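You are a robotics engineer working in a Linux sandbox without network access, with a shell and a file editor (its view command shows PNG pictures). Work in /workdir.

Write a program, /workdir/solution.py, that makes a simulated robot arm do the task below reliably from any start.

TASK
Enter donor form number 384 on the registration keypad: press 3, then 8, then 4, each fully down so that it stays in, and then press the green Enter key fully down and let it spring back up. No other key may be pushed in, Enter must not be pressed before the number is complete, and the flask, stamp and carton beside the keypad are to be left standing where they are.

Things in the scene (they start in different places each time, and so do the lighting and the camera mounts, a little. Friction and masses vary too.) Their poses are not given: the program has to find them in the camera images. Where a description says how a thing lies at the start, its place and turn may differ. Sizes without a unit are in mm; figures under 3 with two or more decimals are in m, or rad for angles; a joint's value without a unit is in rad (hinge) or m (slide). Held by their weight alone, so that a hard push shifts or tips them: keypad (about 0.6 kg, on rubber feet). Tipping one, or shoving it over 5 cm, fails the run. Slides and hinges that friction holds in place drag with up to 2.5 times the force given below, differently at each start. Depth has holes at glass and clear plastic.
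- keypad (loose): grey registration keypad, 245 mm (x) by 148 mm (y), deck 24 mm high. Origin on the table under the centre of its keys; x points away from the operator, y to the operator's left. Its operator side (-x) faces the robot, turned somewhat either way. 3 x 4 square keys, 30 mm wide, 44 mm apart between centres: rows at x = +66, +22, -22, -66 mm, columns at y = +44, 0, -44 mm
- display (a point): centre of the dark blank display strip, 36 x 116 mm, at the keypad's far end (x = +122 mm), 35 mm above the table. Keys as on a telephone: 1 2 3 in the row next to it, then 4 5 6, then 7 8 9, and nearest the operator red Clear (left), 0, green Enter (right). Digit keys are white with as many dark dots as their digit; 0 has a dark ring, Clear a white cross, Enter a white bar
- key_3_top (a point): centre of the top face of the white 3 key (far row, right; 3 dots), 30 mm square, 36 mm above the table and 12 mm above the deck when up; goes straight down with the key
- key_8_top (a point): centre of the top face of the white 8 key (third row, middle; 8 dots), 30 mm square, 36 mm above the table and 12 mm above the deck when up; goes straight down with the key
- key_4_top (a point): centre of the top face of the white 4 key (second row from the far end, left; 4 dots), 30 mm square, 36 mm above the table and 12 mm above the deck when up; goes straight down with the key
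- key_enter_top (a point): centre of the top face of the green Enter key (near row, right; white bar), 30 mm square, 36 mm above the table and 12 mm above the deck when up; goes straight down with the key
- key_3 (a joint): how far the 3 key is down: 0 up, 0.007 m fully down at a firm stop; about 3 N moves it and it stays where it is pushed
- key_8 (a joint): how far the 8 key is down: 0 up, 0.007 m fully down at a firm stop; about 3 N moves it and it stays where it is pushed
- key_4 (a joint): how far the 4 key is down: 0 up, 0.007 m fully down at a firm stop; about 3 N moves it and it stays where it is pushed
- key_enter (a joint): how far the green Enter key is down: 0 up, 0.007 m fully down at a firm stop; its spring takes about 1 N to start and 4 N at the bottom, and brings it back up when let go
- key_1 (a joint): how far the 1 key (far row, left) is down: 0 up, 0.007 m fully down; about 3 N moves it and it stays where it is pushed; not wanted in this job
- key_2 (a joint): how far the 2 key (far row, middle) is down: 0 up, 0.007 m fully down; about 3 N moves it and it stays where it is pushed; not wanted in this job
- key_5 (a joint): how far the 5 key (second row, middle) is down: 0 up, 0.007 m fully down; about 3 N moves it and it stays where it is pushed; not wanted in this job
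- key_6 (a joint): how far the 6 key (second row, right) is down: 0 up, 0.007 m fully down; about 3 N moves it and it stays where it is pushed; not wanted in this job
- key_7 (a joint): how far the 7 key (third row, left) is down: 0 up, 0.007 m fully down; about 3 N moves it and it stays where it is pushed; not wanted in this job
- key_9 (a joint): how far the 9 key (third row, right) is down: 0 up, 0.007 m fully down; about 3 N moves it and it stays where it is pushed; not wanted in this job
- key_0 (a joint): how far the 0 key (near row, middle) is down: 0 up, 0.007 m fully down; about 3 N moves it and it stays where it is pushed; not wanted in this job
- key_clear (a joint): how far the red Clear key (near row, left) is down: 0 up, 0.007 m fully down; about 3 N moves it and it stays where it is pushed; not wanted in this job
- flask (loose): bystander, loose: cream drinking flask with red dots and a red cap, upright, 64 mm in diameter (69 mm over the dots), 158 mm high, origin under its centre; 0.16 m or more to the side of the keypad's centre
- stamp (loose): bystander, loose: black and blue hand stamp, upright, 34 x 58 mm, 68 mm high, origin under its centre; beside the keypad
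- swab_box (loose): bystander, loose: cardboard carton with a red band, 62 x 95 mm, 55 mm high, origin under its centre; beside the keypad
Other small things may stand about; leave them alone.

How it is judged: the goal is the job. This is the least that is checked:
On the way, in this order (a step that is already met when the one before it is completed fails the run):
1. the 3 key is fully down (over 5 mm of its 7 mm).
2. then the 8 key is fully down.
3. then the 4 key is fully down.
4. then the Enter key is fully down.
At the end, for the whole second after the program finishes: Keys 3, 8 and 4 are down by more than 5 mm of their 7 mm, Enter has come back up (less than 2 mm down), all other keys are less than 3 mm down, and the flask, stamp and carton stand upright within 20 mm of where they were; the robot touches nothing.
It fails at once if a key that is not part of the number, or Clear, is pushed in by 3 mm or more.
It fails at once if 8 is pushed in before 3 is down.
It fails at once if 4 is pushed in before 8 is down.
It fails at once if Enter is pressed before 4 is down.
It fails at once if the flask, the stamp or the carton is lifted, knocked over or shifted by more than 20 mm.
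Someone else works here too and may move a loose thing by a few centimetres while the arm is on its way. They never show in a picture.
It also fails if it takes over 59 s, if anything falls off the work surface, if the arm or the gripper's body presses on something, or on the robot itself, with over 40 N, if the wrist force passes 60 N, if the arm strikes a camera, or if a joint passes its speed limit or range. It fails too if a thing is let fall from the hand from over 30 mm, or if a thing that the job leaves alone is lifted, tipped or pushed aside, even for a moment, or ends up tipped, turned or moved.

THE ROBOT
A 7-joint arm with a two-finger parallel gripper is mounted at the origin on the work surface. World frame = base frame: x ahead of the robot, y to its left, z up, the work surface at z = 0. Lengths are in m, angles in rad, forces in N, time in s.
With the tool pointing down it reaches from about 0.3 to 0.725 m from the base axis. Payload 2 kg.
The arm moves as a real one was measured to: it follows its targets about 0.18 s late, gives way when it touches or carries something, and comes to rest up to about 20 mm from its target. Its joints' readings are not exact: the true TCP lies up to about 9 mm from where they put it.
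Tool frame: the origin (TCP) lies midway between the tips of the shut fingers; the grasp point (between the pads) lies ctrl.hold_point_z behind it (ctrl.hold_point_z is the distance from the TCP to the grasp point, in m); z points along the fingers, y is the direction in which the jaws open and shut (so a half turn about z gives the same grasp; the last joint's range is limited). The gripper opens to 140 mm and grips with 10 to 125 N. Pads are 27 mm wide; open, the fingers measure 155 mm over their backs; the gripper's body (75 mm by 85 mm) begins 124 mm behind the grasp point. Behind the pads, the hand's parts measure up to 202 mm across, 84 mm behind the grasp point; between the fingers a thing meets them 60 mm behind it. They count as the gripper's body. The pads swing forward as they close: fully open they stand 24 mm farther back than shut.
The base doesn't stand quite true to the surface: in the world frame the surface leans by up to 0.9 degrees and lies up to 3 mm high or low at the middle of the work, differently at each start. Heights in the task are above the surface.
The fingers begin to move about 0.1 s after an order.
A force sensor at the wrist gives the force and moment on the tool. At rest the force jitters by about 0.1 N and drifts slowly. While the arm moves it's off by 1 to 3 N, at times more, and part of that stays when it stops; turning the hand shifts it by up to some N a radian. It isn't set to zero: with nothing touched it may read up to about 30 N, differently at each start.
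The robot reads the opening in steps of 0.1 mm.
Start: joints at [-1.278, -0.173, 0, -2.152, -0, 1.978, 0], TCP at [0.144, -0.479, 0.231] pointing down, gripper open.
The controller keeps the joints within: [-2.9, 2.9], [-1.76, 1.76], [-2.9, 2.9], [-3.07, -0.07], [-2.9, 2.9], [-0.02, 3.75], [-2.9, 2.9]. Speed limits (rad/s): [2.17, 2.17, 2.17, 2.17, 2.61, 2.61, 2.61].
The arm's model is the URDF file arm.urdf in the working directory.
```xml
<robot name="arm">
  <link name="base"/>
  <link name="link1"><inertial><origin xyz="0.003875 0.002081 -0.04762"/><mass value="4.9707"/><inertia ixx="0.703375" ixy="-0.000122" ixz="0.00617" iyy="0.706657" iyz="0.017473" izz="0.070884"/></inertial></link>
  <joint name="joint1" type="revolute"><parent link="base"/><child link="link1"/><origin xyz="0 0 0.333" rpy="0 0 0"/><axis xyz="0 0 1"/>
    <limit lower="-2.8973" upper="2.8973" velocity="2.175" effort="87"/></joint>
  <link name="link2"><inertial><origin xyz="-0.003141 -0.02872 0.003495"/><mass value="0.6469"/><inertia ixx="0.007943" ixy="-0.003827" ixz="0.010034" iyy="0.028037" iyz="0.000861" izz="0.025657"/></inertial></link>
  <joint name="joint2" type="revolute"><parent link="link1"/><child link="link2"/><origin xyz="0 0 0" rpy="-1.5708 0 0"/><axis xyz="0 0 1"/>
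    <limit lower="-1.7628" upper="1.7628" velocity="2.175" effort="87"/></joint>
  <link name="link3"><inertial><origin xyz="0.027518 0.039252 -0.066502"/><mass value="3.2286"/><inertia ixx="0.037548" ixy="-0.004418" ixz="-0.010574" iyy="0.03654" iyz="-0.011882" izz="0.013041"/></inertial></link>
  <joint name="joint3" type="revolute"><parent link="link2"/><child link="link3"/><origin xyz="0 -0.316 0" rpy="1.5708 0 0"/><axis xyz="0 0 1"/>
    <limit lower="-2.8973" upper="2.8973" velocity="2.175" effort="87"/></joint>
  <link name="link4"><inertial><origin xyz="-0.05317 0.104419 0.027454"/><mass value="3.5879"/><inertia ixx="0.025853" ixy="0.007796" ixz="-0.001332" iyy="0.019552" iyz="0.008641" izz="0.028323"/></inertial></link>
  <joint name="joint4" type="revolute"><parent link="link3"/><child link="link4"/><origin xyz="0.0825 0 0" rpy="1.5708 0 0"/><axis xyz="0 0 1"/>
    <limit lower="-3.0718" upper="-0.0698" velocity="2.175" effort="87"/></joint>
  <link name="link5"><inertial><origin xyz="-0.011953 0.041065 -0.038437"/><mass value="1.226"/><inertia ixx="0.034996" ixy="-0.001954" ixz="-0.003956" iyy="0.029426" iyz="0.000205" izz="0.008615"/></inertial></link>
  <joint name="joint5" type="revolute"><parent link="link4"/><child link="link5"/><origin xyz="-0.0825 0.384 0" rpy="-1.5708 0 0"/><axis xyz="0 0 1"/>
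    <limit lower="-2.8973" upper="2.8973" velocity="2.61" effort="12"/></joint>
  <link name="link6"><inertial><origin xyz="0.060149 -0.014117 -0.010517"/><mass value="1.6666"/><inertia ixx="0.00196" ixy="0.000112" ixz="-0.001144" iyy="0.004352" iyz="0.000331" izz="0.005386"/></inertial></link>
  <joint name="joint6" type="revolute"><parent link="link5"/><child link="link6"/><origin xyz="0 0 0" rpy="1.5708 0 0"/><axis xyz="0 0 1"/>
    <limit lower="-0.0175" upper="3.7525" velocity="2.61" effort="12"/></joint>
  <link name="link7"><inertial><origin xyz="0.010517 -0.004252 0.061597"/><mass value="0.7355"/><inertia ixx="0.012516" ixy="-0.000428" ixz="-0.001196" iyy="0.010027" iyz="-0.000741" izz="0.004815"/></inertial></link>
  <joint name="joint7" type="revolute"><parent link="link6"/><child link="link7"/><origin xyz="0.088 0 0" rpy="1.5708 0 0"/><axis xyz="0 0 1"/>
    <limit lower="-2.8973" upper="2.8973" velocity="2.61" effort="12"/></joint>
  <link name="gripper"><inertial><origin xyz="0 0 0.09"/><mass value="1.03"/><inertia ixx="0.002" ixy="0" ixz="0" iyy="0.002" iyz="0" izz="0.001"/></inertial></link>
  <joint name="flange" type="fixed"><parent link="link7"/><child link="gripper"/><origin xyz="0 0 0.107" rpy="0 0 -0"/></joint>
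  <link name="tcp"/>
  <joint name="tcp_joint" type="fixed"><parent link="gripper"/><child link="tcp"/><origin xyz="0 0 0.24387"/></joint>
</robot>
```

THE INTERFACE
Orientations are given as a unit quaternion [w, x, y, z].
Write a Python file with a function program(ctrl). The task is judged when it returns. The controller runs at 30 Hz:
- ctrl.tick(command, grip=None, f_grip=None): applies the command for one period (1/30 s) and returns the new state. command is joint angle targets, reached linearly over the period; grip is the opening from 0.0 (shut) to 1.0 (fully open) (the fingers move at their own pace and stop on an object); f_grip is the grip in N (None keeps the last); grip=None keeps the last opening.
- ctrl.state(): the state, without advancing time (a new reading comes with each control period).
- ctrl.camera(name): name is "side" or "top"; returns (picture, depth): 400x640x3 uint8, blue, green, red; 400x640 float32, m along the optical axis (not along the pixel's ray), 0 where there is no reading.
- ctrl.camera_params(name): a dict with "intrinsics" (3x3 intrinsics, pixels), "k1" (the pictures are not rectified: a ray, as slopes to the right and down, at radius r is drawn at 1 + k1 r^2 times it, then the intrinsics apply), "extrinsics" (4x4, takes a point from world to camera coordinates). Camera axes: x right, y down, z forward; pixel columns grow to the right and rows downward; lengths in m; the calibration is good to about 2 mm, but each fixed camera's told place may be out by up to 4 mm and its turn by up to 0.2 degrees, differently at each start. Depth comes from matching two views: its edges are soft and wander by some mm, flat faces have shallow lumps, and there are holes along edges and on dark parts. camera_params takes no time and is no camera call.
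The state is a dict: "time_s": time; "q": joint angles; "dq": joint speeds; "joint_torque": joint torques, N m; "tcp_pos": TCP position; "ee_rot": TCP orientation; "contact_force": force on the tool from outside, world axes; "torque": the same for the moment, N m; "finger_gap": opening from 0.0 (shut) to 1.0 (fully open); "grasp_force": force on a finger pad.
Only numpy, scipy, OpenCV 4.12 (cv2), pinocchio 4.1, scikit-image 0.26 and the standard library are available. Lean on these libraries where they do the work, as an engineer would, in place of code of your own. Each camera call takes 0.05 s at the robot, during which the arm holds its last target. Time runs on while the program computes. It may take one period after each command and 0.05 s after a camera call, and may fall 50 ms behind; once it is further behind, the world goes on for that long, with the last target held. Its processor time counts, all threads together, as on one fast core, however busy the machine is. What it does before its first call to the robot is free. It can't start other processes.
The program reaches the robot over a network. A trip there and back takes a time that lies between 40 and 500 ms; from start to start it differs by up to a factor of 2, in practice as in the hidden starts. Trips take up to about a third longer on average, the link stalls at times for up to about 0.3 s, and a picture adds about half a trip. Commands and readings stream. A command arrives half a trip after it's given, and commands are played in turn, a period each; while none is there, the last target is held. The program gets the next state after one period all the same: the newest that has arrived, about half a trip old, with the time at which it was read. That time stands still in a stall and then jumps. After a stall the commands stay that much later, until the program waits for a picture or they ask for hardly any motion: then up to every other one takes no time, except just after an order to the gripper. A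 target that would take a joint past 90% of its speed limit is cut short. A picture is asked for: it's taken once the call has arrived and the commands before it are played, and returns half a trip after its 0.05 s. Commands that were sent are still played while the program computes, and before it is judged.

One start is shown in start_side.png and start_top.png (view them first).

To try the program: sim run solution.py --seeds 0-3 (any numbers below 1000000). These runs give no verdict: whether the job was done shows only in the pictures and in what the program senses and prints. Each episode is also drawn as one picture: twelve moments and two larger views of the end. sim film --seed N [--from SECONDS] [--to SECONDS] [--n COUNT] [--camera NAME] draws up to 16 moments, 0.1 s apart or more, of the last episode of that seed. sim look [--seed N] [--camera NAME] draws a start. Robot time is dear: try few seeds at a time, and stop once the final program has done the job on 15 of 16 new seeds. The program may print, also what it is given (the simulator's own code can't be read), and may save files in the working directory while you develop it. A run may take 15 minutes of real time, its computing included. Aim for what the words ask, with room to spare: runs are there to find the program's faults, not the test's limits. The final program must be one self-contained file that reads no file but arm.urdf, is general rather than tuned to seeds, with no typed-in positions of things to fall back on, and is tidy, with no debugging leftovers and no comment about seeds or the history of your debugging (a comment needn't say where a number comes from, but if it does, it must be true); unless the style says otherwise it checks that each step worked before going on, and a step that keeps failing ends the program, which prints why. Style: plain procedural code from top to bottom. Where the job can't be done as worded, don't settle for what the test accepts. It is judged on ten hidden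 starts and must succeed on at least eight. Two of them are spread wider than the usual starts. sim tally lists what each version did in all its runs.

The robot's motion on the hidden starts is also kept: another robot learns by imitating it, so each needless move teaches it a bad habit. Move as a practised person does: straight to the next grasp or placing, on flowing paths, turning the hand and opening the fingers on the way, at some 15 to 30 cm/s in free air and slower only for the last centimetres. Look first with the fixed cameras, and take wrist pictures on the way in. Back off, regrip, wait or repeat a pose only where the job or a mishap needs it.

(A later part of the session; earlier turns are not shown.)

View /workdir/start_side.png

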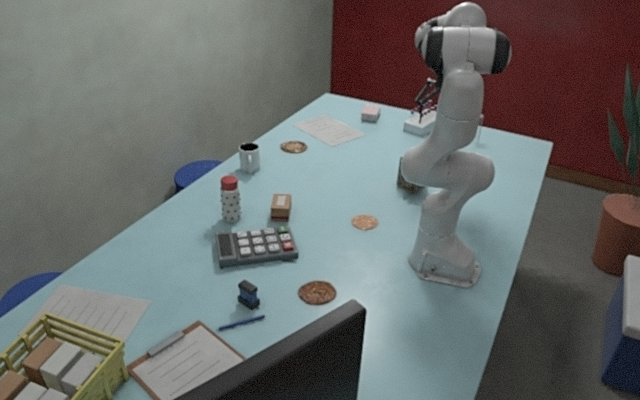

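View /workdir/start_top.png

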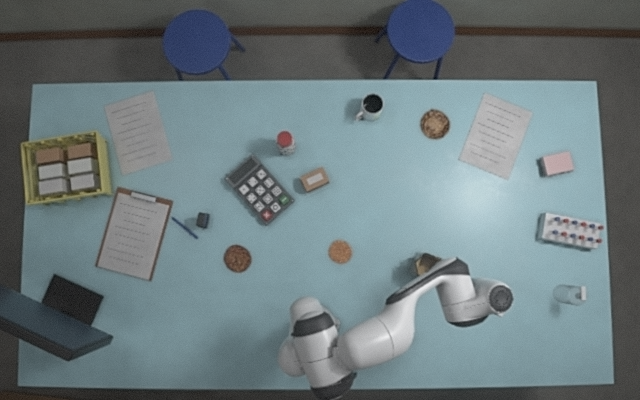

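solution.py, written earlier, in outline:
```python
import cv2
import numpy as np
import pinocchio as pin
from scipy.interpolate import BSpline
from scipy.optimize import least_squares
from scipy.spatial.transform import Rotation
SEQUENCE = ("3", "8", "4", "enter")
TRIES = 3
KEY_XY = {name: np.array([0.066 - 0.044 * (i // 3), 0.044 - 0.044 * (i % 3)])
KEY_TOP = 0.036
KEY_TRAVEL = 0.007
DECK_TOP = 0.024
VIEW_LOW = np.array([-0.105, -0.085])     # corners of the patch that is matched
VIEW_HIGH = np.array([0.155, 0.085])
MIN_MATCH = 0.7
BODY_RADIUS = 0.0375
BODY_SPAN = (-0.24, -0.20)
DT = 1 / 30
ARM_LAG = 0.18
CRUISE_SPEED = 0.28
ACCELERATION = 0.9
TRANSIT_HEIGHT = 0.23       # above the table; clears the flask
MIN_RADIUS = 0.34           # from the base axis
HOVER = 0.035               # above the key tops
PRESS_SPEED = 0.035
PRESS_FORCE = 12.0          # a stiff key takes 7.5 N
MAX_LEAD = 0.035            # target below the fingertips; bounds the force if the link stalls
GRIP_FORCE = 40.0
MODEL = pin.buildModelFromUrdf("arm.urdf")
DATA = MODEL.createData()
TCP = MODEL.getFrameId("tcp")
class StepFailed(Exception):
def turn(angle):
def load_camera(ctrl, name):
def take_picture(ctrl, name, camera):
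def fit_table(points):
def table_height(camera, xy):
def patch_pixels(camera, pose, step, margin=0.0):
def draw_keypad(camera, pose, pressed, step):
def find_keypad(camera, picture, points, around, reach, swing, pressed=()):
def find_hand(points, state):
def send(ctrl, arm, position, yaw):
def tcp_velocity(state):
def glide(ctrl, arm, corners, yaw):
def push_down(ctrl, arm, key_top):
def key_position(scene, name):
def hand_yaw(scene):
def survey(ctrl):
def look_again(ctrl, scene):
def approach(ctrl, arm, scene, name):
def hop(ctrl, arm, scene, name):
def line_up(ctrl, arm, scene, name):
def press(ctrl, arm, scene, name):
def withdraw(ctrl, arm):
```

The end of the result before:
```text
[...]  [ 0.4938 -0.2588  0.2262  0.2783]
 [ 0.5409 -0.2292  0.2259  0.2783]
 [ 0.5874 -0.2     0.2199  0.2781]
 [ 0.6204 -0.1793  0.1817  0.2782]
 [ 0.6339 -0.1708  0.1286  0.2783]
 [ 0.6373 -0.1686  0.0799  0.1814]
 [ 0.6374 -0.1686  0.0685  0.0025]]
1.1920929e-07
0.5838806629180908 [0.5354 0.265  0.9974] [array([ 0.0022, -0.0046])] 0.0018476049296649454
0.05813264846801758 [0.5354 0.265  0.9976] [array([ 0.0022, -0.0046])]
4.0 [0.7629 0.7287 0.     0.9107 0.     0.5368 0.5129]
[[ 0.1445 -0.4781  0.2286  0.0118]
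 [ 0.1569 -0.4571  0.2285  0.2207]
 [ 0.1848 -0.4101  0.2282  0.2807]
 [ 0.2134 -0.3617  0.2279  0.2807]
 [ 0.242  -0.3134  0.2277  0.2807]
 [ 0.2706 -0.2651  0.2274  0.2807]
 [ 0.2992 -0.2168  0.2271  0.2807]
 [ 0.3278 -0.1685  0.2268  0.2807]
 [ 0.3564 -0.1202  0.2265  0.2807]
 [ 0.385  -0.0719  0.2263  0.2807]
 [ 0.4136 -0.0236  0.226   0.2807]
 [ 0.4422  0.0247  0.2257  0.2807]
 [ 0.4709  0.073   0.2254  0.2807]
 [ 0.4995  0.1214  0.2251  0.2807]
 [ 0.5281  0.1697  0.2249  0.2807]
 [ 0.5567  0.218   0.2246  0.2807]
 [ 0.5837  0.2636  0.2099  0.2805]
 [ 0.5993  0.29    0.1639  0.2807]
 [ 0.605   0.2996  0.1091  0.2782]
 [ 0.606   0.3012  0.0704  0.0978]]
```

```bash
cd /workdir; cat > dev/go.sh <<'E'
cat solution.py dev/wrap.py > dev/logged.py; sim run dev/logged.py --seeds $1
E
bash dev/go.sh 0-1
cat > dev/a4.py <<'E'
import pickle,glob,sys,time; sys.path.insert(0,'.')
from solution import *
np.set_printoptions(precision=1,suppress=True,linewidth=200)
def fk(q): pin.framesForwardKinematics(MODEL,DATA,q); return DATA.oMf[TCP].translation.copy()
L=pickle.load(open(sorted(glob.glob('data/r_*'))[int(sys.argv[1])],'rb'))
P=[e for e in L['ev'] if e[0]=='push_down']
for j in map(int,sys.argv[2].split(',')):
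    _,a,b,r,k=P[j]; print('press',j)
    for i in range(a-3,min(b+32,len(L['log']))):
        q,s=L['log'][i]; print('*' if a<=i<b else ' ',i,'%.2f'%s['time_s'],(fk(q)-k)*1e3,(s['tcp_pos']-k)*1e3,s['contact_force']-L['log'][a][1]['contact_force'])
E
python dev/a4.py -2 0,1,3
```

```text
seed 0: ran (15.94 s, 0.23 s of it while the program computed)
  peaks (forces smoothed over 0.04 s; joint_speed as a share of its limit): {'wrist_N': 18.67, 'joint_speed': 0.41}
  printed:
    key 3: down, stop +7.8 mm from the expected height
    key 8: down, stop -1.0 mm from the expected height
    key 4: down, stop +0.3 mm from the expected height
    key enter: down, stop -0.8 mm from the expected height
    entered 384
seed 1: ran (17.43 s, 0.24 s of it while the program computed)
  peaks (forces smoothed over 0.04 s; joint_speed as a share of its limit): {'wrist_N': 18.94, 'joint_speed': 0.45}
  printed:
    key 3: down, stop +5.3 mm from the expected height
    key 8: down, stop -0.8 mm from the expected height
    key 4: down, stop +0.1 mm from the expected height
    key enter: down, stop -0.3 mm from the expected height
    entered 384
seed 0 drawn, picture: /workdir/pics/film_6_0.png
seed 1 drawn, picture: /workdir/pics/film_6_1.png
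2 run
press 0
  83 3.39 [-1.4 -0.7 35.5] [-10.5  -0.3  78.9] [-0.7 -0.   1.9]
  84 3.42 [-1.4 -0.7 35.1] [-9.2 -0.4 72. ] [-1.5  0.1  2.3]
  85 3.45 [-1.4 -0.7 35. ] [-7.9 -0.6 63.2] [-0.1  0.5  2.4]
* 86 3.69 [-0.8 -0.6 34. ] [-5.8 -1.2 24.9] [0. 0. 0.]
* 87 3.73 [-0.3 -0.5 32. ] [-5.8 -1.1 24.1] [-0.3  0.6  0. ]
* 88 3.76 [ 0.3 -0.4 29.9] [-5.8 -1.1 24. ] [-0.3  0.7  1. ]
* 89 3.79 [ 0.8 -0.2 26.7] [-5.6 -1.2 24.3] [0.1 0.2 1.4]
* 90 3.83 [ 1.2 -0.1 23.4] [-5.4 -1.3 24.6] [0.5 0.4 1.5]
* 91 3.86 [ 1.7  0.1 20.3] [-5.3 -1.3 24.8] [0.1 0.3 1.7]
* 92 3.90 [ 2.1  0.3 17.6] [-5.1 -1.3 25. ] [0.1 0.2 1.5]
* 93 3.92 [ 2.5  0.5 15.2] [-5.  -1.4 25.1] [-0.   0.6  1.2]
* 94 3.97 [ 3.   0.7 13.2] [-4.8 -1.4 25.1] [-0.2  0.4  1.3]
* 95 3.99 [ 3.3  0.8 11.4] [-4.6 -1.5 25.1] [-0.2  1.   2. ]
* 96 4.03 [3.7 1.  9.9] [-4.3 -1.5 24.9] [-0.4  1.1  2.1]
* 97 4.07 [3.9 1.2 8.6] [-3.8 -1.6 24.2] [-0.1  0.5  3. ]
* 98 4.10 [4.  1.4 7.4] [-3.4 -1.6 23.2] [0.2 0.2 2.1]
* 99 4.12 [4.1 1.6 6.3] [-3.1 -1.6 22.2] [ 0.1 -0.5  1.9]
* 100 4.16 [4.2 1.7 5.1] [-2.7 -1.5 20.5] [ 0.2 -1.   1.7]
* 101 4.19 [4.3 1.7 3.9] [-2.4 -1.4 18.5] [ 0.5 -0.3  1.9]
* 102 4.22 [4.4 1.9 2.8] [-2.1 -1.2 16.3] [ 0.5 -0.4  2.1]
* 103 4.26 [4.5 1.9 1.6] [-1.8 -1.  14. ] [ 0.6 -0.4  2.3]
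* 104 4.29 [4.5 1.8 0.4] [-1.6 -0.7 11.7] [-0.2  0.6  1.4]
* 105 4.33 [ 4.6  1.8 -0.7] [-1.5 -0.5  9.4] [-0.7  0.6  1.2]
* 106 4.36 [ 4.7  1.7 -1.9] [-1.3 -0.2  7.4] [-0.9 -0.7  3.2]
* 107 4.39 [ 4.8  1.7 -3.1] [-1.3 -0.2  5.8] [-1.6 -0.2  3.7]
* 108 4.43 [ 4.9  1.8 -4.2] [-1.3 -0.2  4.4] [-1.3  0.2  3.9]
* 109 4.47 [ 4.9  1.8 -5.4] [-1.3 -0.2  3.7] [-0.9  0.4  3.7]
* 110 4.49 [ 4.9  1.8 -6.6] [-1.3 -0.2  3.3] [-0.9  0.4  4.1]
* 111 4.53 [ 4.9  1.8 -7.7] [-1.3 -0.2  2.9] [-0.8  0.4  4.4]
* 112 4.56 [ 4.9  1.8 -8.9] [-1.3 -0.2  2.5] [-0.7  0.6  4.4]
* 113 4.59 [  4.9   1.8 -10.1] [-1.3 -0.2  2.1] [-0.9  0.2  4.3]
* 114 4.62 [  4.9   1.8 -11.2] [-1.3 -0.2  1.6] [-1.1 -0.   4.7]
* 115 4.66 [  4.9   1.8 -12.4] [-1.3 -0.2  1. ] [-2.   0.2 10.5]
* 116 4.69 [  4.9   1.8 -13.6] [-1.2 -0.2  1. ] [-3.6  0.7  9.2]
* 117 4.72 [  4.9   1.8 -14.7] [-1.2 -0.2  1. ] [-3.1  0.9 10.5]
* 118 4.76 [  4.9   1.8 -15.9] [-1.2 -0.2  1. ] [-3.4  0.9 10.7]
* 119 4.79 [  4.9   1.8 -17.1] [-1.2 -0.2  1. ] [-3.4  0.8  9.9]
* 120 4.83 [  4.9   1.8 -18.2] [-1.2 -0.2  1. ] [-3.3  0.9 10.2]
* 121 4.86 [  4.9   1.8 -19.4] [-1.2 -0.2  0.9] [-3.2  0.8 10.8]
* 122 4.89 [  4.9   1.8 -20.6] [-1.2 -0.2  0.9] [-2.9  0.8 11. ]
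* 123 4.92 [  4.9   1.8 -21.7] [-1.2 -0.2  0.9] [-3.2  0.8 11.6]
* 124 4.96 [  4.9   1.8 -22.9] [-1.2 -0.2  0.9] [-3.4  1.  12.5]
* 125 5.00 [  4.9   1.8 -24.1] [-1.2 -0.2  0.8] [-3.6  1.  13.4]
* 126 5.03 [  4.9   1.8 -25.2] [-1.2 -0.2  0.8] [-3.8  1.  14. ]
* 127 5.07 [  4.9   1.8 -25.4] [-1.2 -0.2  0.8] [-4.   1.  14.7]
  128 5.09 [  4.9   1.8 -25.3] [-1.2 -0.2  0.7] [-4.1  1.2 15.2]
  129 5.12 [  4.9   1.8 -24.9] [-1.2 -0.2  0.7] [-4.7  1.2 16. ]
  130 5.16 [  4.9   1.8 -23.9] [-1.2 -0.2  0.7] [-4.8  1.2 16.6]
  131 5.19 [  4.9   1.8 -21.9] [-1.2 -0.2  0.7] [-4.8  1.2 17.5]
  132 5.22 [  4.8   1.8 -18.7] [-1.2 -0.2  0.6] [-4.9  1.4 18.1]
  133 5.27 [  4.6   1.9 -14.1] [-1.2 -0.2  0.6] [-4.8  1.3 18.2]
  134 5.30 [ 4.3  2.1 -8. ] [-1.2 -0.2  0.6] [-4.9  1.5 18. ]
  135 5.33 [ 3.5  2.6 -0.8] [-1.2 -0.2  0.6] [-5.   1.3 18.3]
  136 5.36 [2.3 3.3 7.3] [-1.2 -0.2  0.6] [-5.   1.4 18.3]
  137 5.39 [ 0.5  4.5 15.9] [-1.2 -0.2  0.6] [-5.   1.3 18.2]
  138 5.42 [-2.3  6.1 24.6] [-1.2 -0.2  0.7] [-4.8  1.2 16.5]
  139 5.47 [-6.1  8.5 32.7] [-1.1 -0.2  0.8] [-4.4  1.1 13.3]
  140 5.49 [-11.1  11.5  39.8] [-1.1 -0.2  1. ] [-4.   0.8 11.1]
  141 5.53 [-17.3  15.3  45.5] [-1.  -0.2  1.2] [-3.6  0.5  6. ]
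  142 5.56 [-24.5  19.7  49.3] [-0.9 -0.2  1.4] [-1.   0.3  3.1]
  143 5.59 [-32.2  24.5  51.3] [-0.7 -0.2  1.8] [-1.3  0.6  0.6]
  144 5.62 [-40.1  29.3  51.7] [-0.1  0.1  2.8] [-0.8  0.5 -0.2]
  145 5.66 [-48.   34.1  51.6] [0.8 0.4 4.8] [0.5 0.4 0.1]
  146 5.69 [-55.6  38.7  51.3] [1.8 0.9 7.8] [ 1.2 -0.1  1.3]
  147 5.73 [-62.6  43.   50.8] [ 2.5  2.2 12.7] [ 2.7 -1.2  2.1]
  148 5.77 [-68.8  46.8  50.1] [ 2.   3.8 17.3] [ 2.7 -1.5  1.3]
  149 5.80 [-73.9  49.9  49.1] [ 0.2  6.2 22.2] [ 2.7 -1.   2.1]
  150 5.83 [-77.7  52.3  47.9] [-2.1  8.5 25.8] [ 2.5 -1.9  2.5]
  151 5.86 [-80.2  53.8  46.5] [-6.4 12.2 30.2] [ 1.8 -1.6  2.3]
  152 5.89 [-81.4  54.5  45.1] [-12.1  16.5  34.2] [ 1.5 -2.3  4.1]
  153 5.92 [-81.7  54.7  44.2] [-19.   21.4  37.5] [2.4 0.  5.2]
  154 5.96 [-81.7  54.8  43.8] [-26.8  26.5  40.1] [2.2 0.6 3.5]
  155 6.00 [-81.7  54.8  43.7] [-37.   33.1  42.4] [1.8 2.  3.9]
  156 6.22 [-80.7  54.2  42.7] [-75.1  54.2  42.2] [-1.9  0.   1.8]
  157 6.27 [-79.9  53.8  40.7] [-78.2  54.9  41.1] [-2.   0.1  1.3]
  158 6.29 [-79.2  53.7  37.7] [-79.5  55.   40.5] [-1.6 -0.1  1.9]
  159 6.33 [-78.6  53.6  34.4] [-80.8  55.2  39.8] [-1.3  0.3  2.3]
press 1
  153 5.92 [ 0.5 -0.1 35.5] [ 63.2 -33.5  28.7] [ 4.3 -0.   3.4]
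  154 5.96 [ 0.4 -0.1 35.1] [ 55.4 -28.3  31.4] [4.1 0.6 1.8]
  155 6.00 [ 0.4 -0.1 35. ] [ 45.2 -21.8  33.7] [3.7 2.  2.1]
* 156 6.22 [ 1.4 -0.7 34. ] [ 7.1 -0.7 33.5] [0. 0. 0.]
* 157 6.27 [ 2.3 -1.1 32. ] [ 4.   0.  32.4] [-0.1  0.1 -0.5]
* 158 6.29 [ 3.  -1.1 29. ] [ 2.6  0.2 31.8] [ 0.3 -0.2  0.1]
* 159 6.33 [ 3.6 -1.3 25.7] [ 1.4  0.3 31. ] [0.6 0.3 0.6]
* 160 6.36 [ 4.  -1.3 22.3] [ 0.6  0.4 30.3] [ 1.5  0.5 -0.4]
* 161 6.39 [ 4.2 -1.4 19.4] [ 0.2  0.4 29.7] [ 2.1  0.3 -0.7]
* 162 6.42 [ 4.4 -1.3 16.8] [-0.1  0.3 29.3] [ 1.2  0.5 -0.7]
* 163 6.46 [ 4.5 -1.3 14.5] [-0.1  0.2 28.9] [ 1.9  0.4 -0.5]
* 164 6.49 [ 4.5 -1.3 12.6] [-0.   0.1 28.6] [ 1.7  0.5 -0.5]
* 165 6.53 [ 4.4 -1.2 10.9] [ 0.1  0.  28.1] [ 1.5 -0.1  0.1]
* 166 6.57 [ 4.3 -1.1  9.5] [ 0.4 -0.1 27.1] [ 1.2 -0.2  0.1]
* 167 6.60 [ 4.1 -1.   8.2] [ 0.6 -0.2 25.9] [1.6 0.  0.3]
* 168 6.62 [ 4. -1.  7.] [ 0.7 -0.2 24.7] [1.5 0.5 0.6]
* 169 6.66 [ 3.9 -0.9  5.9] [ 0.8 -0.2 22.8] [3.2 0.7 0.2]
* 170 6.69 [ 3.8 -0.9  4.7] [ 0.8 -0.2 20.6] [3.5 0.8 0.5]
* 171 6.72 [ 3.7 -0.8  3.5] [ 0.7 -0.2 18.3] [2.6 0.4 0.4]
* 172 6.76 [ 3.7 -0.8  2.4] [ 0.6 -0.2 15.8] [1.6 0.2 0.1]
* 173 6.79 [ 3.7 -0.8  1.2] [ 0.4 -0.2 13.4] [ 1.6 -0.  -0.7]
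* 174 6.83 [ 3.8 -0.8  0. ] [ 0.2 -0.1 10.5] [ 2.3  0.  -0.2]
* 175 6.86 [ 3.9 -0.8 -1.1] [ 0.1 -0.1  8.9] [2.3 0.3 0.2]
* 176 6.89 [ 3.9 -0.8 -2.3] [ 0.  -0.1  6.9] [2.  0.3 0.6]
* 177 6.92 [ 4.  -0.9 -3.5] [-0.1 -0.   5.2] [1.1 0.9 0.3]
* 178 6.96 [ 4.  -0.9 -4.6] [-0.1 -0.   3.6] [ 1.4  0.2 -0.1]
* 179 7.00 [ 4.  -0.9 -5.8] [-0.1 -0.   1.8] [ 1.8  0.7 -0.4]
* 180 7.03 [ 4.  -0.9 -7. ] [-0.1 -0.   0.9] [ 2.   0.1 -0.6]
* 181 7.06 [ 4.  -0.9 -8.1] [-0.  -0.  -0.2] [ 1.6  0.3 -0.1]
* 182 7.09 [ 4.  -0.9 -9.3] [ 0.1 -0.1 -1.1] [0.5 1.3 4. ]
* 183 7.13 [  4.   -0.9 -10.5] [ 0.  -0.1 -1.5] [0.5 1.3 4. ]
* 184 7.17 [  4.   -0.9 -11.6] [ 0.  -0.1 -1.5] [0.5 1.4 3.7]
* 185 7.19 [  4.   -0.9 -12.8] [ 0.  -0.1 -1.6] [0.8 1.3 4.2]
* 186 7.22 [  4.   -0.9 -14. ] [ 0.  -0.1 -1.6] [0.4 1.4 4.4]
* 187 7.26 [  4.   -0.9 -15.1] [ 0.  -0.1 -1.7] [0.5 1.4 4.3]
* 188 7.30 [  4.   -0.9 -16.3] [ 0.  -0.  -1.9] [0.7 1.2 4.3]
* 189 7.33 [  4.   -0.9 -17.5] [ 0.  -0.1 -2.1] [1.  1.4 4.5]
* 190 7.36 [  4.   -0.9 -18.6] [-0.  -0.  -2.5] [0.9 1.3 4.7]
* 191 7.39 [  4.   -0.9 -19.8] [-0.  -0.  -3.1] [0.6 1.7 5.3]
* 192 7.42 [  4.   -0.9 -21. ] [ 0.  -0.1 -3.8] [0.4 1.9 4.5]
* 193 7.46 [  4.   -0.9 -22.1] [-0.  -0.  -4.7] [0.9 2.3 4.5]
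* 194 7.49 [  4.   -0.9 -23.3] [-0.  -0.  -5.7] [1.  2.4 5.1]
* 195 7.53 [  4.   -0.9 -24.5] [ 0.  -0.  -6.7] [1.4 2.8 4.5]
* 196 7.56 [  4.   -0.9 -25.6] [ 0.  -0.  -7.9] [ 0.2  3.5 10.1]
* 197 7.59 [  4.   -0.9 -26.8] [ 0.3 -0.1 -8. ] [-3.   3.4 12.4]
* 198 7.63 [  4.   -0.9 -27. ] [ 0.2 -0.  -8. ] [-2.1  3.2 13. ]
  199 7.67 [  4.   -0.9 -26.9] [ 0.2 -0.  -8. ] [-2.1  3.3 12.9]
  200 7.69 [  4.   -0.9 -26.5] [ 0.2 -0.  -8. ] [-1.9  3.5 12.9]
  201 7.72 [  4.   -0.9 -25.4] [ 0.2 -0.  -8. ] [-2.1  3.2 13.2]
  202 7.76 [  4.   -0.9 -23.4] [ 0.2 -0.  -8. ] [-1.8  3.4 13.5]
  203 7.80 [  4.1  -0.8 -20. ] [ 0.2 -0.  -8. ] [-1.6  3.4 13.8]
  204 7.83 [  4.2  -0.7 -15.2] [ 0.2 -0.  -8. ] [-1.7  3.3 13.8]
  205 7.87 [ 4.5 -0.5 -8.9] [ 0.2 -0.  -8. ] [-1.8  3.2 13.8]
  206 7.90 [ 5.  -0.  -1.4] [ 0.2 -0.  -8. ] [-1.8  3.4 13.7]
  207 7.92 [5.9 0.7 7.1] [ 0.2 -0.  -8. ] [-1.7  3.3 13.9]
  208 7.97 [ 7.4  2.  16.1] [ 0.2 -0.  -8. ] [-1.7  3.2 13.5]
  209 7.99 [ 9.8  4.  25.2] [ 0.2 -0.  -8. ] [-1.6  3.  11.6]
  210 8.03 [13.5  7.2 33.5] [ 0.3 -0.  -7.8] [-1.3  2.9  8.3]
  211 8.06 [18.9 11.8 39.7] [ 0.3 -0.1 -7.7] [-1.   3.1  5.5]
  212 8.09 [25.6 17.6 42.1] [ 0.4 -0.1 -7.5] [0.8 1.7 1.2]
  213 8.12 [32.1 23.1 42. ] [ 0.8 -0.1 -7.1] [ 1.1  0.7 -1.1]
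  214 8.17 [37.9 28.  41.5] [ 2.3 -0.4 -5.7] [ 0.1  0.4 -1.8]
  215 8.19 [42.6 32.1 40.5] [ 3.7 -0.4 -4. ] [ 1.   1.  -1.9]
  216 8.23 [46.1 35.  39.1] [ 6.4 -0.1  0.2] [ 0.6 -0.3 -1.3]
  217 8.26 [48.3 36.9 37.3] [8.4 0.5 3.6] [ 1.8 -1.4 -2.2]
  218 8.29 [49.2 37.7 35.7] [11.5  2.   9. ] [ 2.1 -1.1 -1.9]
  219 8.33 [49.4 37.8 34.7] [16.8  5.2 16.4] [ 1.3 -3.5  1. ]
  220 8.36 [49.4 37.8 34.3] [20.4  7.8 20.7] [ 0.6 -3.7  0.8]
  221 8.39 [49.4 37.8 34.2] [25.6 11.9 26.1] [ 2.2 -1.   2.2]
  222 8.63 [49.2 36.8 33.2] [47.2 39.8 37.1] [ 2.7  0.4 -0.8]
  223 8.67 [49.4 36.  31.2] [47.3 40.8 35.5] [ 2.2  0.8 -0.9]
  224 8.71 [49.7 35.5 28.2] [47.  41.  33.4] [2.1 0.1 0.4]
  225 8.73 [50.1 35.4 24.8] [46.8 40.9 32.3] [2.9 0.8 0.1]
  226 8.78 [50.6 35.3 21.5] [46.4 40.5 30.5] [ 3.5  0.4 -0.8]
  227 8.81 [51.1 35.3 18.5] [46.2 40.1 29.4] [ 2.3  0.7 -1.1]
  228 8.83 [51.6 35.4 15.9] [46.  39.7 28.7] [ 1.8  0.8 -1. ]
  229 8.88 [52.1 35.5 13.7] [45.7 39.2 27.6] [ 1.8  0.5 -0.9]
  230 8.91 [52.7 35.8 11.8] [45.3 38.7 26.6] [ 1.9 -0.1  0.3]
press 3
  305 11.40 [ 0.   1.2 35.5] [59.1 24.1 34.4] [ 2.1  0.2 -0.7]
  306 11.43 [-0.   1.2 35.1] [49.8 18.1 35.2] [ 1.8 -0.7 -2.4]
  307 11.47 [-0.   1.2 35. ] [40.6 12.6 35.5] [ 0.9 -0.2 -2.4]
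* 308 11.70 [ 1.   1.6 34. ] [ 1.7 -4.3 31.5] [0. 0. 0.]
* 309 11.74 [ 1.8  1.8 32. ] [-0.1 -3.6 30.6] [ 1.4  0.2 -0.3]
* 310 11.78 [ 2.4  1.8 29. ] [-0.9 -2.9 30. ] [ 1.   1.2 -0. ]
* 311 11.81 [ 2.9  1.8 25.7] [-1.4 -2.3 29.5] [ 1.   1.6 -0.3]
* 312 11.83 [ 3.2  1.7 22.3] [-1.6 -2.  29.2] [ 1.   1.5 -0.6]
* 313 11.87 [ 3.4  1.6 19.4] [-1.6 -1.5 28.9] [ 0.9  1.5 -0.6]
* 314 11.91 [ 3.6  1.6 16.8] [-1.6 -1.1 28.7] [ 2.1  1.5 -0.1]
* 315 11.94 [ 3.7  1.6 14.5] [-1.3 -0.9 28.5] [ 2.3  1.7 -0.3]
* 316 11.97 [ 3.6  1.6 12.6] [-1.  -0.7 28.3] [ 2.2  1.2 -0.3]
* 317 12.00 [ 3.6  1.5 10.9] [-0.8 -0.5 28. ] [ 2.   1.2 -0.2]
* 318 12.03 [3.5 1.5 9.5] [-0.5 -0.4 27.4] [ 1.6  0.9 -0.2]
* 319 12.07 [3.4 1.4 8.2] [-0.3 -0.2 26. ] [1.9 2.  0.1]
* 320 12.10 [3.4 1.4 7. ] [-0.2 -0.1 24.8] [ 1.6  1.7 -0.1]
* 321 12.14 [3.4 1.3 5.9] [-0.3 -0.  22.5] [ 2.1  1.4 -0.3]
* 322 12.17 [3.4 1.3 4.7] [-0.3  0.  20.9] [ 1.5  1.5 -0.8]
* 323 12.20 [3.5 1.2 3.5] [-0.5  0.1 18.6] [1.6 1.1 0.8]
* 324 12.24 [3.7 1.2 2.4] [-0.8  0.2 15.6] [ 1.5  2.3 -0.4]
* 325 12.28 [3.9 1.1 1.2] [-1.   0.2 13.3] [ 1.   2.8 -0.7]
* 326 12.30 [4.1 1.1 0. ] [-1.1  0.3 11.6] [ 1.   2.1 -0.9]
* 327 12.33 [ 4.3  1.  -1.1] [-1.3  0.3  9.5] [1.6 2.3 0.3]
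* 328 12.37 [ 4.5  1.  -2.3] [-1.4  0.3  7.6] [ 1.4  2.2 -1.1]
* 329 12.41 [ 4.7  0.8 -3.5] [-1.4  0.3  5.4] [ 0.7  2.2 -0.9]
* 330 12.43 [ 4.8  0.8 -4.6] [-1.3  0.3  4.3] [ 1.   2.1 -0.3]
* 331 12.47 [ 4.8  0.8 -5.8] [-1.2  0.3  2.9] [ 1.1  2.6 -0.2]
* 332 12.50 [ 4.8  0.8 -7. ] [-1.1  0.2  1.6] [ 1.7  2.4 -0.5]
* 333 12.53 [ 4.8  0.8 -8.1] [-0.9  0.2  0.4] [1.6 2.9 0.1]
* 334 12.57 [ 4.8  0.8 -9.3] [-0.8  0.1 -0.9] [1.1 2.8 0.9]
* 335 12.60 [  4.8   0.8 -10.5] [-0.8  0.1 -1.6] [1.6 2.8 1.5]
* 336 12.63 [  4.8   0.8 -11.6] [-0.8  0.1 -2.4] [0.5 2.7 1.9]
* 337 12.68 [  4.8   0.8 -12.8] [-0.8  0.1 -3.2] [0.6 2.1 1.6]
* 338 12.70 [  4.8   0.8 -14. ] [-0.7  0.1 -3.6] [0.6 1.9 2.1]
* 339 12.73 [  4.8   0.8 -15.1] [-0.7  0.2 -4.2] [0.3 2.2 2.6]
* 340 12.77 [  4.8   0.8 -16.3] [-0.7  0.2 -4.7] [0.3 2.5 2.8]
* 341 12.81 [  4.8   0.8 -17.5] [-0.7  0.2 -5.4] [0.6 3.  2.9]
* 342 12.84 [  4.8   0.8 -18.6] [-0.7  0.2 -6. ] [0.2 2.6 3.4]
* 343 12.87 [  4.8   0.8 -19.8] [-0.7  0.2 -6.4] [0.2 2.4 3.5]
* 344 12.90 [  4.8   0.8 -21. ] [-0.7  0.2 -7.1] [0.2 2.5 3.4]
* 345 12.93 [  4.8   0.8 -22.1] [-0.6  0.2 -7.6] [-1.6  3.  11.5]
* 346 12.97 [  4.8   0.8 -23.3] [-0.5  0.2 -7.6] [-2.2  2.8 10.8]
* 347 13.00 [  4.8   0.8 -24.5] [-0.5  0.2 -7.6] [-2.1  2.8 10.6]
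* 348 13.04 [  4.8   0.8 -25.6] [-0.5  0.2 -7.6] [-2.1  3.  11. ]
* 349 13.07 [  4.8   0.8 -26.8] [-0.6  0.2 -7.7] [-1.9  2.9 10.8]
* 350 13.11 [  4.8   0.8 -28. ] [-0.6  0.2 -7.7] [-1.8  3.  11.2]
* 351 13.13 [  4.8   0.8 -29.1] [-0.6  0.2 -7.7] [-2.   2.9 11.7]
* 352 13.18 [  4.8   0.8 -30.3] [-0.6  0.2 -7.7] [-2.2  3.1 12.5]
* 353 13.20 [  4.8   0.8 -30.5] [-0.6  0.2 -7.8] [-2.4  3.2 13.6]
  354 13.23 [  4.8   0.8 -30.4] [-0.6  0.2 -7.8] [-2.6  3.3 14.2]
  355 13.27 [  4.8   0.8 -30. ] [-0.6  0.2 -7.8] [-3.   3.4 15. ]
  356 13.31 [  4.8   0.8 -29. ] [-0.6  0.2 -7.9] [-3.2  3.3 15.9]
  357 13.33 [  4.8   0.8 -27.1] [-0.6  0.2 -7.9] [-3.6  3.4 16.7]
  358 13.37 [  4.8   0.8 -23.9] [-0.6  0.2 -8. ] [-3.8  3.6 17.5]
  359 13.40 [  4.8   0.8 -19.3] [-0.6  0.2 -8. ] [-3.9  3.5 17.7]
  360 13.44 [  4.8   0.8 -13.4] [-0.6  0.2 -8. ] [-4.   3.6 17.7]
  361 13.47 [ 4.8  0.8 -6.3] [-0.6  0.2 -8. ] [-4.   3.5 17.7]
  362 13.51 [4.8 0.8 1.8] [-0.6  0.2 -8. ] [-3.9  3.6 17.8]
  363 13.53 [ 4.8  0.8 10.5] [-0.5  0.2 -7.9] [-3.7  3.6 17.3]
  364 13.57 [ 4.8  0.8 19.5] [-0.5  0.2 -7.8] [-4.   3.6 15.3]
  365 13.60 [ 4.8  0.8 28.6] [-0.4  0.2 -7.7] [-3.9  3.4 12.4]
  366 13.63 [ 4.8  0.8 37.3] [-0.3  0.1 -7.5] [-3.8  3.3  9.4]
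  367 13.67 [ 4.8  0.8 45.4] [-0.2  0.1 -7.3] [-1.3  1.7  4.5]
  368 13.70 [ 4.8  0.8 52.5] [-0.   0.1 -7. ] [-1.8  1.8  2.5]
  369 13.73 [ 4.8  0.8 58.4] [ 0.4 -0.1 -6.2] [-1.3  2.4  2. ]
  370 13.78 [ 4.8  0.8 63. ] [ 1.  -0.2 -4. ] [-0.8  1.7  1.2]
  371 13.81 [ 4.8  0.8 66.1] [ 1.5 -0.4 -1.1] [-1.   1.1 -0.6]
  372 13.83 [ 4.8  0.8 68.1] [ 2.1 -0.6  1.9] [-0.3  0.7 -2.2]
  373 13.88 [ 4.8  0.8 69.1] [ 3.6 -1.   8.4] [ 0.1  2.1 -2.4]
  374 13.90 [ 4.8  0.8 69.5] [ 4.5 -1.3 13. ] [ 0.1  0.4 -1.3]
  375 13.94 [ 4.8  0.8 69.5] [ 6.  -1.7 21.6] [ 0.   1.6 -1. ]
  376 13.97 [ 4.8  0.8 69.5] [ 6.8 -1.9 27.1] [0.1 1.6 1.6]
  377 14.00 [ 4.8  0.8 69.5] [ 7.9 -2.2 34.5] [1.2 2.6 2. ]
  378 14.03 [ 4.8  0.8 69.5] [ 8.7 -2.5 41.6] [0.7 2.1 1.3]
  379 14.07 [ 4.8  0.8 69.5] [ 9.4 -2.7 48.1] [2.2 3.  2.5]
  380 14.11 [ 4.8  0.8 69.5] [ 9.9 -2.8 54.9] [2.  1.9 2.6]
  381 14.14 [ 4.8  0.8 69.5] [10.  -2.8 59.1] [1.8 2.5 1. ]
  382 14.17 [ 4.8  0.8 69.5] [10.  -2.8 61.6] [1.  2.5 2. ]
  383 14.21 [ 4.8  0.8 69.5] [ 9.9 -2.8 64.4] [1.7 1.8 1.2]
```

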